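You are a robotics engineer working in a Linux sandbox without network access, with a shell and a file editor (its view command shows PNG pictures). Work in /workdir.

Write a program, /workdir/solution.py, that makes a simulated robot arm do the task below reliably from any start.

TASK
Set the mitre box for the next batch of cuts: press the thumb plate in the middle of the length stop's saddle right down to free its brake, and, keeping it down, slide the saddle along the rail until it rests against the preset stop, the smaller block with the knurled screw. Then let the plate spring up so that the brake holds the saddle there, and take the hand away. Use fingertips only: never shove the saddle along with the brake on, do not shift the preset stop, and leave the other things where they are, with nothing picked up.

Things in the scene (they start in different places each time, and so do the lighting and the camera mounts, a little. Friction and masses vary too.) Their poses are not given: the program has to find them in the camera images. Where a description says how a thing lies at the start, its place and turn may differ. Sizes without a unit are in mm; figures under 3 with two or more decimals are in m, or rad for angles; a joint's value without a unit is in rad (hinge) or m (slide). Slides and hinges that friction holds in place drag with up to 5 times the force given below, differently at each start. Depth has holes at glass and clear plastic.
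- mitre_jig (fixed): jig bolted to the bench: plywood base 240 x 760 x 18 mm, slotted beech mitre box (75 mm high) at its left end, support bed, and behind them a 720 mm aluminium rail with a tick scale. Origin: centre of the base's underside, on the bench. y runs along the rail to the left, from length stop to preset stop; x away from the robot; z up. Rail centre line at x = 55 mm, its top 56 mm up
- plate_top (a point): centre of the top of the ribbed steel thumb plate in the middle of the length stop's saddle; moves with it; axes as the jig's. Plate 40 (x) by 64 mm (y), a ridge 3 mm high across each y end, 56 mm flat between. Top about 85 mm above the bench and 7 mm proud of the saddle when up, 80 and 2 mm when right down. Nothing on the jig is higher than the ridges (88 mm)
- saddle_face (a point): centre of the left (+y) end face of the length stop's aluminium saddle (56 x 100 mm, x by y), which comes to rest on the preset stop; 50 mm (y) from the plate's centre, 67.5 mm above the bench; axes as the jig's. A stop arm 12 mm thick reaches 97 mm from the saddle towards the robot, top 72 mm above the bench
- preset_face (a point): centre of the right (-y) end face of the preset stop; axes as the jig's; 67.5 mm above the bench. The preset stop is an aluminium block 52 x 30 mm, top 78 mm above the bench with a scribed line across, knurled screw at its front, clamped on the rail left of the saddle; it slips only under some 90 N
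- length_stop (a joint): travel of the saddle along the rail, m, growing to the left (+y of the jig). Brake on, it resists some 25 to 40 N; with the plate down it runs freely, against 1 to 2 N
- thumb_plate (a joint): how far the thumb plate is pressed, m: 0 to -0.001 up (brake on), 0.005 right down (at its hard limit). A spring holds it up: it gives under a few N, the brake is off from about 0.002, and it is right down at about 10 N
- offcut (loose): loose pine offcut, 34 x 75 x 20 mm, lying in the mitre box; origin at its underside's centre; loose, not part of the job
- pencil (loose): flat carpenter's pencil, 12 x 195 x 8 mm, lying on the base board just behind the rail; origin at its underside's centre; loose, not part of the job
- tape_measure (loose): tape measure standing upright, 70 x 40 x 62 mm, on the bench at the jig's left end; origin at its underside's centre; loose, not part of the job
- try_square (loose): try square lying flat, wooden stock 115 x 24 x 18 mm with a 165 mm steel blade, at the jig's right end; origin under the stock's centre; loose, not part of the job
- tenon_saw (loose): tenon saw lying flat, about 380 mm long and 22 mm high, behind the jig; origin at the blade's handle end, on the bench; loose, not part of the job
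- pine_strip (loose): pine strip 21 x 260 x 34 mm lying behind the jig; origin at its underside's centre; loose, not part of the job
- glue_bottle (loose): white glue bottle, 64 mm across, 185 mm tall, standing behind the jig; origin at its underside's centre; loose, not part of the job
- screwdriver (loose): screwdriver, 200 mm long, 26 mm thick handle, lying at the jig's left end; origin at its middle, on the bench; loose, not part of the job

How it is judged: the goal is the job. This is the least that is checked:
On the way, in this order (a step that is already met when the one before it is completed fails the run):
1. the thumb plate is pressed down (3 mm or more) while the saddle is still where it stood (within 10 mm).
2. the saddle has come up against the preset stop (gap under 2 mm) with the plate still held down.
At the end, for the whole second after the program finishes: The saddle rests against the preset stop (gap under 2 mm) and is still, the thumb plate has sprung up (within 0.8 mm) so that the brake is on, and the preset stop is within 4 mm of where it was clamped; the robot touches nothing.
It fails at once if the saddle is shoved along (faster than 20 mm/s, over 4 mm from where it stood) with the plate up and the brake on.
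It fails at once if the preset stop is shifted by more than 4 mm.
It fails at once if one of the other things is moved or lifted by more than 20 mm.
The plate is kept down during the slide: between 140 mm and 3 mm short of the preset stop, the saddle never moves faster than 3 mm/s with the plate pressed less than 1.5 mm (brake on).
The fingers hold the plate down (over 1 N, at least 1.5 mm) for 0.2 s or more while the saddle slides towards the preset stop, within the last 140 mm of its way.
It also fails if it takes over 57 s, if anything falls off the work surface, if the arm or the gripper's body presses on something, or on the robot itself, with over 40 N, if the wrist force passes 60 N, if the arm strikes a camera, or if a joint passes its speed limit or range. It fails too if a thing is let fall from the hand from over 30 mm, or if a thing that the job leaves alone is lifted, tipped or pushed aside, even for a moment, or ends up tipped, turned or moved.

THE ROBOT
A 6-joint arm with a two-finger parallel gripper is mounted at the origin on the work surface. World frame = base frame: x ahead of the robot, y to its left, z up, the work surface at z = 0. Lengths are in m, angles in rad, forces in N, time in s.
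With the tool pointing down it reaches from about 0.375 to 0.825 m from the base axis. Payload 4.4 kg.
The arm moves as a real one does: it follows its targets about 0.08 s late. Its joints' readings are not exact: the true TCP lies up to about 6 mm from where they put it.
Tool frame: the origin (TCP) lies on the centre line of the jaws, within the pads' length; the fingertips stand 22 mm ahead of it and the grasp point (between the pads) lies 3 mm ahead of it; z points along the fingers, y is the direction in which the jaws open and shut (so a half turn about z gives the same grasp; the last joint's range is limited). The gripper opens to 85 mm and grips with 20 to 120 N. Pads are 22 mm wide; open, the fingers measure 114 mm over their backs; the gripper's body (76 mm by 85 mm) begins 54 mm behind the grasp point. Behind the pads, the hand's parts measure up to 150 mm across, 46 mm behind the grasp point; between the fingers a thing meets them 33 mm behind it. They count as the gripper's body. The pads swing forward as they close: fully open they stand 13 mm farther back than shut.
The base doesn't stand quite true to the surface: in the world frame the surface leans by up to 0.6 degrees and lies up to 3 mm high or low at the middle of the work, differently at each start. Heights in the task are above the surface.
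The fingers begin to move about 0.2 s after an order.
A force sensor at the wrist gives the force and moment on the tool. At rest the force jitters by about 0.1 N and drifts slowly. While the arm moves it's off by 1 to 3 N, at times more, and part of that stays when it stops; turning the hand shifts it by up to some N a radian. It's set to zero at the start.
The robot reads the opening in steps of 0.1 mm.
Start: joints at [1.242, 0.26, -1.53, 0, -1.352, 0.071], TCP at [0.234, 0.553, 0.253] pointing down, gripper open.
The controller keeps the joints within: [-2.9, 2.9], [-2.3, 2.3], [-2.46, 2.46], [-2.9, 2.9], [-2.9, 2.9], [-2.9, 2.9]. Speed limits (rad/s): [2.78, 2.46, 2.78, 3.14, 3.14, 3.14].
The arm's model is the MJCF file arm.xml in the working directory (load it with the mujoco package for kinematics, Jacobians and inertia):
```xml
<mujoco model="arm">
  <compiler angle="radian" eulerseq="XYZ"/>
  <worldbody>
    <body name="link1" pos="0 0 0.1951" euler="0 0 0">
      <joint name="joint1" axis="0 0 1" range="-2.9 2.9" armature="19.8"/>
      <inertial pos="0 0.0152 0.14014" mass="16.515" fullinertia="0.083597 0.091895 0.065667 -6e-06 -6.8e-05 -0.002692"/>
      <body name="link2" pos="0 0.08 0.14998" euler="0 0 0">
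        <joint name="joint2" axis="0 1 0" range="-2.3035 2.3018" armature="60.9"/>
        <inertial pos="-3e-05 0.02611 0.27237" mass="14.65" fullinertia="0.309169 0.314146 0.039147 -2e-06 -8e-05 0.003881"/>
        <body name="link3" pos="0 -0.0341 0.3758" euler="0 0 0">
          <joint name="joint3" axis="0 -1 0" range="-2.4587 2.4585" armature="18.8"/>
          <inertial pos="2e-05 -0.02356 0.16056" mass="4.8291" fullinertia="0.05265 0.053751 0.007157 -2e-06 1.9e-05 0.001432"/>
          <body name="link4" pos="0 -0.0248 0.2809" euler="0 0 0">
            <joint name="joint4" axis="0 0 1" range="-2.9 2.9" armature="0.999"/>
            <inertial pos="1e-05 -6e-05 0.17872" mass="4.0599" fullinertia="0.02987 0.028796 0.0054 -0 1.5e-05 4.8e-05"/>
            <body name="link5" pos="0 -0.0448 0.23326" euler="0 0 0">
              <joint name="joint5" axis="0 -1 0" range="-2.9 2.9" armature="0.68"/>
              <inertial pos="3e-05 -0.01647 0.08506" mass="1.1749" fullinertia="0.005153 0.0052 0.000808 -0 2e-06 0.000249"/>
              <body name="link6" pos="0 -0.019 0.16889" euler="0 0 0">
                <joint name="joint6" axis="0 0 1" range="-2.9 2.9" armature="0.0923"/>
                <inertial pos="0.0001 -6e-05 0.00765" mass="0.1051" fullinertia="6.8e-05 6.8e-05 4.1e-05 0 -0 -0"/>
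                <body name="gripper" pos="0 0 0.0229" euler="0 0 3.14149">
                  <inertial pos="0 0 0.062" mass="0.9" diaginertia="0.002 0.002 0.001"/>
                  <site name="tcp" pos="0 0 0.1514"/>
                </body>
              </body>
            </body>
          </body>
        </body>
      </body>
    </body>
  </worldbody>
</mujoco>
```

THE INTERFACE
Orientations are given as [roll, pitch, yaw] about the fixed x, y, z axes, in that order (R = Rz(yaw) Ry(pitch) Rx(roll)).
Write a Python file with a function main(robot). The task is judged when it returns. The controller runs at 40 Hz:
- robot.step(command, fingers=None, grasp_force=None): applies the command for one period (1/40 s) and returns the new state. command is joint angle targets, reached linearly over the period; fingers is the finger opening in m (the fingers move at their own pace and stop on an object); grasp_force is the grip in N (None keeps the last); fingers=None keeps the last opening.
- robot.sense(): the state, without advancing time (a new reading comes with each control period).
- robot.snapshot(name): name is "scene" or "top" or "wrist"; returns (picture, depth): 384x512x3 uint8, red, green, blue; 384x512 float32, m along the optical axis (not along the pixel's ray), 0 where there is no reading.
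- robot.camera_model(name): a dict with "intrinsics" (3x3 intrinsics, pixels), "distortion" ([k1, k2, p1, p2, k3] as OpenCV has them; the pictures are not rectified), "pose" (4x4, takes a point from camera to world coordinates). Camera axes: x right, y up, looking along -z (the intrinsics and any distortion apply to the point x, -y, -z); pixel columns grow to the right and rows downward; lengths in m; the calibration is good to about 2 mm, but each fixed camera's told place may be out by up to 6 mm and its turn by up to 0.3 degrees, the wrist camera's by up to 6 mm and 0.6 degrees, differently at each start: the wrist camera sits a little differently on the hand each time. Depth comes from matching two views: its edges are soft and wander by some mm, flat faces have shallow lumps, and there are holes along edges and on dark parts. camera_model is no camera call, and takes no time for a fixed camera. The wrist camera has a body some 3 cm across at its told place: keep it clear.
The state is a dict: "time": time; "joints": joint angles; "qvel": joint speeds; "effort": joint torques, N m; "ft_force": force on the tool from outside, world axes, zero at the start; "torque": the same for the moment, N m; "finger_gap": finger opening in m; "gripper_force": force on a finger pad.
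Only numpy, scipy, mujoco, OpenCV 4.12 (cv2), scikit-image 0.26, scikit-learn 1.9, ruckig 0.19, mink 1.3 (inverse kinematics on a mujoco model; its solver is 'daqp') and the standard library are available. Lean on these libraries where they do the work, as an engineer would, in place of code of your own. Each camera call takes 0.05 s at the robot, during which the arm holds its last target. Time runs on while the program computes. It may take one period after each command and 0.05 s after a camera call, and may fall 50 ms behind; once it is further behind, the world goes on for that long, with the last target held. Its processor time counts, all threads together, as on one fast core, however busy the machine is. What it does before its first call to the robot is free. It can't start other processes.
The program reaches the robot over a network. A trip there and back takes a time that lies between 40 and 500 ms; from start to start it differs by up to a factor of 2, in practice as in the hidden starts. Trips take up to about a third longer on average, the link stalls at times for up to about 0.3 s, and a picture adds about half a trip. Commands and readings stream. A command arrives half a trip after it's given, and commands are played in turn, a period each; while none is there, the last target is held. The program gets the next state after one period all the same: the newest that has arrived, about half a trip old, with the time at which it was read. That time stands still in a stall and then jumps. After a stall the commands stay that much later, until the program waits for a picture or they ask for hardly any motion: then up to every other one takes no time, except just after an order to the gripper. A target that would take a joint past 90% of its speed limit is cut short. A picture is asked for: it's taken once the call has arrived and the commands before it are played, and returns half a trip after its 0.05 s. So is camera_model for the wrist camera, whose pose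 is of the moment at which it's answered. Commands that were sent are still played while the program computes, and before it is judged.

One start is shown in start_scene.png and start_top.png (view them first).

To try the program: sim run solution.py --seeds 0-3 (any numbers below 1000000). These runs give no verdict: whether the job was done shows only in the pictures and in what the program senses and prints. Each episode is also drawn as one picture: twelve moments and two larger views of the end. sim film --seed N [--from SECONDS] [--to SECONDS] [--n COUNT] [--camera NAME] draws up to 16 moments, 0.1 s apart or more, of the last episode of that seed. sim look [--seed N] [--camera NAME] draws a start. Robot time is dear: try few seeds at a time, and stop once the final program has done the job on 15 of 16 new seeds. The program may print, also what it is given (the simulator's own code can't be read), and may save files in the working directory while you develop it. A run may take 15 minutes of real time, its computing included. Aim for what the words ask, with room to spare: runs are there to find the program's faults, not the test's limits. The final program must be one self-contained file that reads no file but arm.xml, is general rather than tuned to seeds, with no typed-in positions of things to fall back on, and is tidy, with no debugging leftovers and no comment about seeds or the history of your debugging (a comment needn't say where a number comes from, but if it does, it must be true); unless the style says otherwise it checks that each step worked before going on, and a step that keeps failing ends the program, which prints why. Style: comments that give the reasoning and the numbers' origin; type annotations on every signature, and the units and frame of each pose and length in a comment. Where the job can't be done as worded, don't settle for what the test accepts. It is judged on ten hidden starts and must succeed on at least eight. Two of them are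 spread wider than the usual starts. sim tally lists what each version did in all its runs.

View /workdir/start_scene.png

View /workdir/start_top.png

```bash
cd /workdir; ls -la; cat arm.xml | head -5; sim --help; nproc
```

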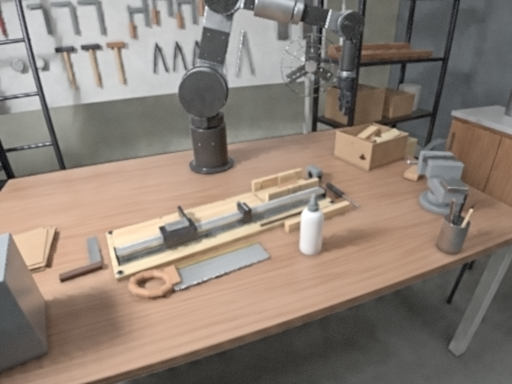

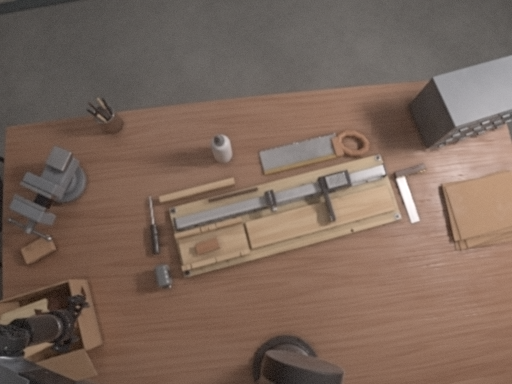

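```text
total 528
drwxr-xr-x  3 agent agent   4096 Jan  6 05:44 .
drwxr-xr-x 23 root  root    4096 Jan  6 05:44 ..
-rw-r--r--  1 agent agent   2074 Jan  1  1970 arm.xml
drwxr-xr-x  2 agent agent   4096 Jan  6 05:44 pics
-rw-r--r--  1 agent agent 262282 Jan  1  1970 start_scene.png
-rw-r--r--  1 agent agent 257078 Jan  1  1970 start_top.png
<mujoco model="arm">
  <compiler angle="radian" eulerseq="XYZ"/>
  <worldbody>
    <body name="link1" pos="0 0 0.1951" euler="0 0 0">
      <joint name="joint1" axis="0 0 1" range="-2.9 2.9" armature="19.8"/>
usage: sim [-h] {run,look,film,tally} ...

positional arguments:
  {run,look,film,tally}

options:
  -h, --help            show this help message and exit
4
```

```bash
cd /workdir; for c in run look film tally; do sim $c --help; done; ls pics; python -c "import sys;print(sys.version)"; python -c "import matplotlib; print('mpl')"
```

```text
usage: sim run [-h] [--seeds SEEDS] [--film] program

positional arguments:
  program

options:
  -h, --help     show this help message and exit
  --seeds SEEDS
  --film
usage: sim look [-h] [--seed SEED] [--camera CAMERA]

options:
  -h, --help       show this help message and exit
  --seed SEED
  --camera CAMERA
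usage: sim film [-h] [--seed SEED] [--from START] [--to STOP] [--n N]
                [--camera CAMERA]

options:
  -h, --help       show this help message and exit
  --seed SEED
  --from START
  --to STOP
  --n N
  --camera CAMERA
usage: sim tally [-h] [program]

positional arguments:
  program

options:
  -h, --help  show this help message and exit
3.13.15 (main, Aug  5 2026, 12:25:43) [GCC 15.3.0]
Traceback (most recent call last):
  File "<string>", line 1, in <module>
    import matplotlib; print('mpl')
    ^^^^^^^^^^^^^^^^^
ModuleNotFoundError: No module named 'matplotlib'
```

```bash
cd /workdir; mkdir -p data; cat > grab.py <<'E'
import numpy as np, pickle, os, time
def main(robot):
    d={}
    s=robot.sense(); d['s']=s
    for n in ('top','scene','wrist'):
        d[n]=(robot.snapshot(n),robot.camera_model(n))
        print(n,robot.sense()['time'],d[n][1])
    print(s)
    k=len(os.listdir('data'))
    pickle.dump(d,open(f'data/g{int(d["top"][1]["pose"][0][3]*1e5)}.pkl','wb'))
E
sim run grab.py --seeds 0-3; ls data pics
```

```text
seed 0: ran (1.92 s)
  peaks (forces smoothed over 0.04 s; joint_speed as a share of its limit): {'wrist_N': 0.03, 'joint_speed': 0.0}
  printed:
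    top 0.1333 {'intrinsics': array([[391.15584769,   0.        , 256.19263611],
           [  0.        , 391.15584769, 192.99571498],
           [  0.        ,   0.        ,   1.        ]]), 'distortion': array([-0.11402993,  0.        ,  0.        ,  0.        ,  0.        ]), 'pose': array([[-0.0230547 ,  0.97586013, -0.21717616,  0.2941966 ],
           [-0.99970368, -0.02420097, -0.00261952,  0.0281858 ],
           [-0.00781216,  0.21705141,  0.97612891,  1.3151657 ],
           [ 0.        ,  0.        ,  0.        ,  1.        ]])}
    scene 0.3167 {'intrinsics': array([[316.06331963,   0.        , 261.2464547 ],
           [  0.        , 316.06331963, 199.0790908 ],
           [  0.        ,   0.        ,   1.        ]]), 'distortion': array([-0.08271975,  0.        ,  0.        ,  0.        ,  0.        ]), 'pose': array([[ 0.34719075, -0.50340637,  0.79122728,  1.37308763],
           [ 0.93774197,  0.17742846, -0.29859527, -0.2612084 ],
           [ 0.00992853,  0.84563655,  0.5336668 ,  0.62660461],
           [ 0.        ,  0.        ,  0.        ,  1.        ]])}
    wrist 0.575 {'intrinsics': array([[370.81268101,   0.        , 258.95071372],
           [  0.        , 370.81268101, 189.81789602],
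           [  0.        ,   0.        ,   1.        ]]), 'distortion': array([-0.08194983,  0.        ,  0.        ,  0.        ,  0.        ]), 'pose': array([[ 9.21153003e-01,  3.75574640e-01,  1.02082493e-01,
             2.80059980e-01],
           [-3.89199624e-01,  8.88298750e-01,  2.43821623e-01,
             6.04933320e-01],
           [ 8.93467198e-04, -2.64327488e-01,  9.64432569e-01,
             3.74276429e-01],
           [ 0.00000000e+00,  0.00000000e+00,  0.00000000e+00,
             1.00000000e+00]])}
    {'time': 0.0, 'joints': array([ 1.24218431e+00,  2.60500856e-01, -1.53041529e+00,  8.19696604e-05,
           -1.35169796e+00,  7.12582633e-02]), 'qvel': array([ 0.00129076, -0.00082155, -0.00293485, -0.00099566, -0.00220915,
           -0.00012415]), 'effort': array([-1.77103873e-02, -7.30214533e+01,  3.58533102e+01, -1.29657650e+00,
           -3.94405856e-02,  3.53109735e-03]), 'ft_force': array([0., 0., 0.]), 'torque': array([-2.99880770e-05, -4.21941824e-04,  2.55236997e-04]), 'gripper_force': 0.0, 'finger_gap': 0.08535}
seed 1: ran (1.77 s)
  peaks (forces smoothed over 0.04 s; joint_speed as a share of its limit): {'wrist_N': 0.03, 'joint_speed': 0.0}
  printed:
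    top 0.1167 {'intrinsics': array([[391.15584769,   0.        , 256.19263611],
           [  0.        , 391.15584769, 192.99571498],
           [  0.        ,   0.        ,   1.        ]]), 'distortion': array([-0.11402993,  0.        ,  0.        ,  0.        ,  0.        ]), 'pose': array([[-3.78155164e-02,  9.75855368e-01, -2.15119238e-01,
             2.86635897e-01],
           [-9.99254960e-01, -3.85896768e-02,  6.01522484e-04,
             4.64919414e-02],
           [-7.71438294e-03,  2.14981713e-01,  9.76587606e-01,
             1.33641428e+00],
           [ 0.00000000e+00,  0.00000000e+00,  0.00000000e+00,
             1.00000000e+00]])}
    scene 0.25 {'intrinsics': array([[316.06331963,   0.        , 261.2464547 ],
           [  0.        , 316.06331963, 199.0790908 ],
           [  0.        ,   0.        ,   1.        ]]), 'distortion': array([-0.08271975,  0.        ,  0.        ,  0.        ,  0.        ]), 'pose': array([[ 0.37363772, -0.4658642 ,  0.80210062,  1.38102182],
           [ 0.92756894,  0.18460162, -0.3248663 , -0.28106589],
           [ 0.00327451,  0.86538592,  0.50109529,  0.58222067],
           [ 0.        ,  0.        ,  0.        ,  1.        ]])}
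    wrist 0.45 {'intrinsics': array([[370.81268101,   0.        , 258.95071372],
           [  0.        , 370.81268101, 189.81789602],
           [  0.        ,   0.        ,   1.        ]]), 'distortion': array([-0.08194983,  0.        ,  0.        ,  0.        ,  0.        ]), 'pose': array([[ 9.21154864e-01,  3.75570232e-01,  1.02081917e-01,
             2.80061692e-01],
           [-3.89195222e-01,  8.88300993e-01,  2.43820475e-01,
             6.04930811e-01],
           [ 8.92243751e-04, -2.64326211e-01,  9.64432921e-01,
             3.74274328e-01],
           [ 0.00000000e+00,  0.00000000e+00,  0.00000000e+00,
             1.00000000e+00]])}
    {'time': 0.0, 'joints': array([ 1.24220859e+00,  2.60513910e-01, -1.53044377e+00,  6.38462673e-05,
           -1.35169403e+00,  7.13097237e-02]), 'qvel': array([-0.00066425,  0.00066718, -0.0028149 , -0.0001866 ,  0.00425146,
            0.00237542]), 'effort': array([-4.96006466e-01, -5.62382562e+01,  4.66075166e+01, -1.31623927e+00,
            9.27552543e-04,  8.02029869e-03]), 'ft_force': array([0., 0., 0.]), 'torque': array([0.00489055, 0.00326018, 0.00184281]), 'gripper_force': 0.0, 'finger_gap': 0.08535}
seed 2: ran (1.84 s)
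  peaks (forces smoothed over 0.04 s; joint_speed as a share of its limit): {'wrist_N': 0.05, 'joint_speed': 0.0}
  printed:
    top 0.125 {'intrinsics': array([[391.15584769,   0.        , 256.19263611],
           [  0.        , 391.15584769, 192.99571498],
           [  0.        ,   0.        ,   1.        ]]), 'distortion': array([-0.11402993,  0.        ,  0.        ,  0.        ,  0.        ]), 'pose': array([[-0.09143414,  0.97087386, -0.22145821,  0.28448306],
           [-0.99580168, -0.09011234,  0.01608681,  0.05293324],
           [-0.00433785,  0.22199934,  0.97503717,  1.34011399],
           [ 0.        ,  0.        ,  0.        ,  1.        ]])}
    scene 0.2833 {'intrinsics': array([[316.06331963,   0.        , 261.2464547 ],
           [  0.        , 316.06331963, 199.0790908 ],
           [  0.        ,   0.        ,   1.        ]]), 'distortion': array([-0.08271975,  0.        ,  0.        ,  0.        ,  0.        ]), 'pose': array([[ 0.33828694, -0.49411591,  0.80088165,  1.39060993],
           [ 0.94093457,  0.19052413, -0.27989763, -0.25440385],
           [-0.0142854 ,  0.84826295,  0.52938256,  0.60941205],
           [ 0.        ,  0.        ,  0.        ,  1.        ]])}
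    wrist 0.5083 {'intrinsics': array([[370.81268101,   0.        , 258.95071372],
           [  0.        , 370.81268101, 189.81789602],
           [  0.        ,   0.        ,   1.        ]]), 'distortion': array([-0.08194983,  0.        ,  0.        ,  0.        ,  0.        ]), 'pose': array([[ 9.21152458e-01,  3.75575942e-01,  1.02082614e-01,
             2.80076273e-01],
           [-3.89200911e-01,  8.88298156e-01,  2.43821733e-01,
             6.04934367e-01],
           [ 8.93779387e-04, -2.64327635e-01,  9.64432529e-01,
             3.74267107e-01],
           [ 0.00000000e+00,  0.00000000e+00,  0.00000000e+00,
             1.00000000e+00]])}
    {'time': 0.0, 'joints': array([ 1.24222838e+00,  2.60520254e-01, -1.53042952e+00,  7.98823202e-05,
           -1.35171287e+00,  7.13249827e-02]), 'qvel': array([-0.00090897, -0.00114132,  0.00189543,  0.00028575,  0.00151788,
           -0.00199364]), 'effort': array([ 9.73011829e-02, -7.31993889e+01,  4.64492913e+01, -1.29162356e+00,
           -4.53775135e-02, -6.16017333e-03]), 'ft_force': array([0., 0., 0.]), 'torque': array([-7.50754247e-05,  7.10489439e-04,  5.35775434e-04]), 'gripper_force': 0.0, 'finger_gap': 0.08535}
seed 3: ran (1.87 s)
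  peaks (forces smoothed over 0.04 s; joint_speed as a share of its limit): {'wrist_N': 0.02, 'joint_speed': 0.0}
  printed:
    top 0.125 {'intrinsics': array([[391.15584769,   0.        , 256.19263611],
           [  0.        , 391.15584769, 192.99571498],
           [  0.        ,   0.        ,   1.        ]]), 'distortion': array([-0.11402993,  0.        ,  0.        ,  0.        ,  0.        ]), 'pose': array([[ 0.0230511 ,  0.97889107, -0.20307862,  0.28764886],
           [-0.99970866,  0.02111542, -0.01169347,  0.04238592],
           [-0.00715855,  0.203289  ,  0.97909261,  1.33477966],
           [ 0.        ,  0.        ,  0.        ,  1.        ]])}
    scene 0.2917 {'intrinsics': array([[316.06331963,   0.        , 261.2464547 ],
           [  0.        , 316.06331963, 199.0790908 ],
           [  0.        ,   0.        ,   1.        ]]), 'distortion': array([-0.08271975,  0.        ,  0.        ,  0.        ,  0.        ]), 'pose': array([[ 3.46597284e-01, -5.05426163e-01,  7.90199163e-01,
             1.38540482e+00],
           [ 9.38014031e-01,  1.86771247e-01, -2.91969483e-01,
            -2.68769344e-01],
           [-1.74671812e-05,  8.42413732e-01,  5.38831239e-01,
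             6.17763807e-01],
           [ 0.00000000e+00,  0.00000000e+00,  0.00000000e+00,
             1.00000000e+00]])}
    wrist 0.5333 {'intrinsics': array([[370.81268101,   0.        , 258.95071372],
           [  0.        , 370.81268101, 189.81789602],
           [  0.        ,   0.        ,   1.        ]]), 'distortion': array([-0.08194983,  0.        ,  0.        ,  0.        ,  0.        ]), 'pose': array([[ 9.21150584e-01,  3.75580642e-01,  1.02082231e-01,
             2.80068309e-01],
           [-3.89205343e-01,  8.88296164e-01,  2.43821914e-01,
             6.04930692e-01],
           [ 8.95536657e-04, -2.64327648e-01,  9.64432524e-01,
             3.74273661e-01],
           [ 0.00000000e+00,  0.00000000e+00,  0.00000000e+00,
             1.00000000e+00]])}
    {'time': 0.0, 'joints': array([ 1.24220433e+00,  2.60516155e-01, -1.53044903e+00,  7.58107152e-05,
           -1.35166632e+00,  7.12992879e-02]), 'qvel': array([-0.0013834 ,  0.0015026 ,  0.0002775 ,  0.00141677, -0.00052542,
           -0.00141319]), 'effort': array([ 5.79975598e-01, -5.68544503e+01,  3.58417100e+01, -1.25315541e+00,
           -3.72529876e-02, -1.16644840e-03]), 'ft_force': array([0., 0., 0.]), 'torque': array([-0.00385006,  0.00060302,  0.00293499]), 'gripper_force': 0.0, 'finger_gap': 0.08535}
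4 run
data:
g28448.pkl
g28663.pkl
g28764.pkl
g29419.pkl

pics:
```

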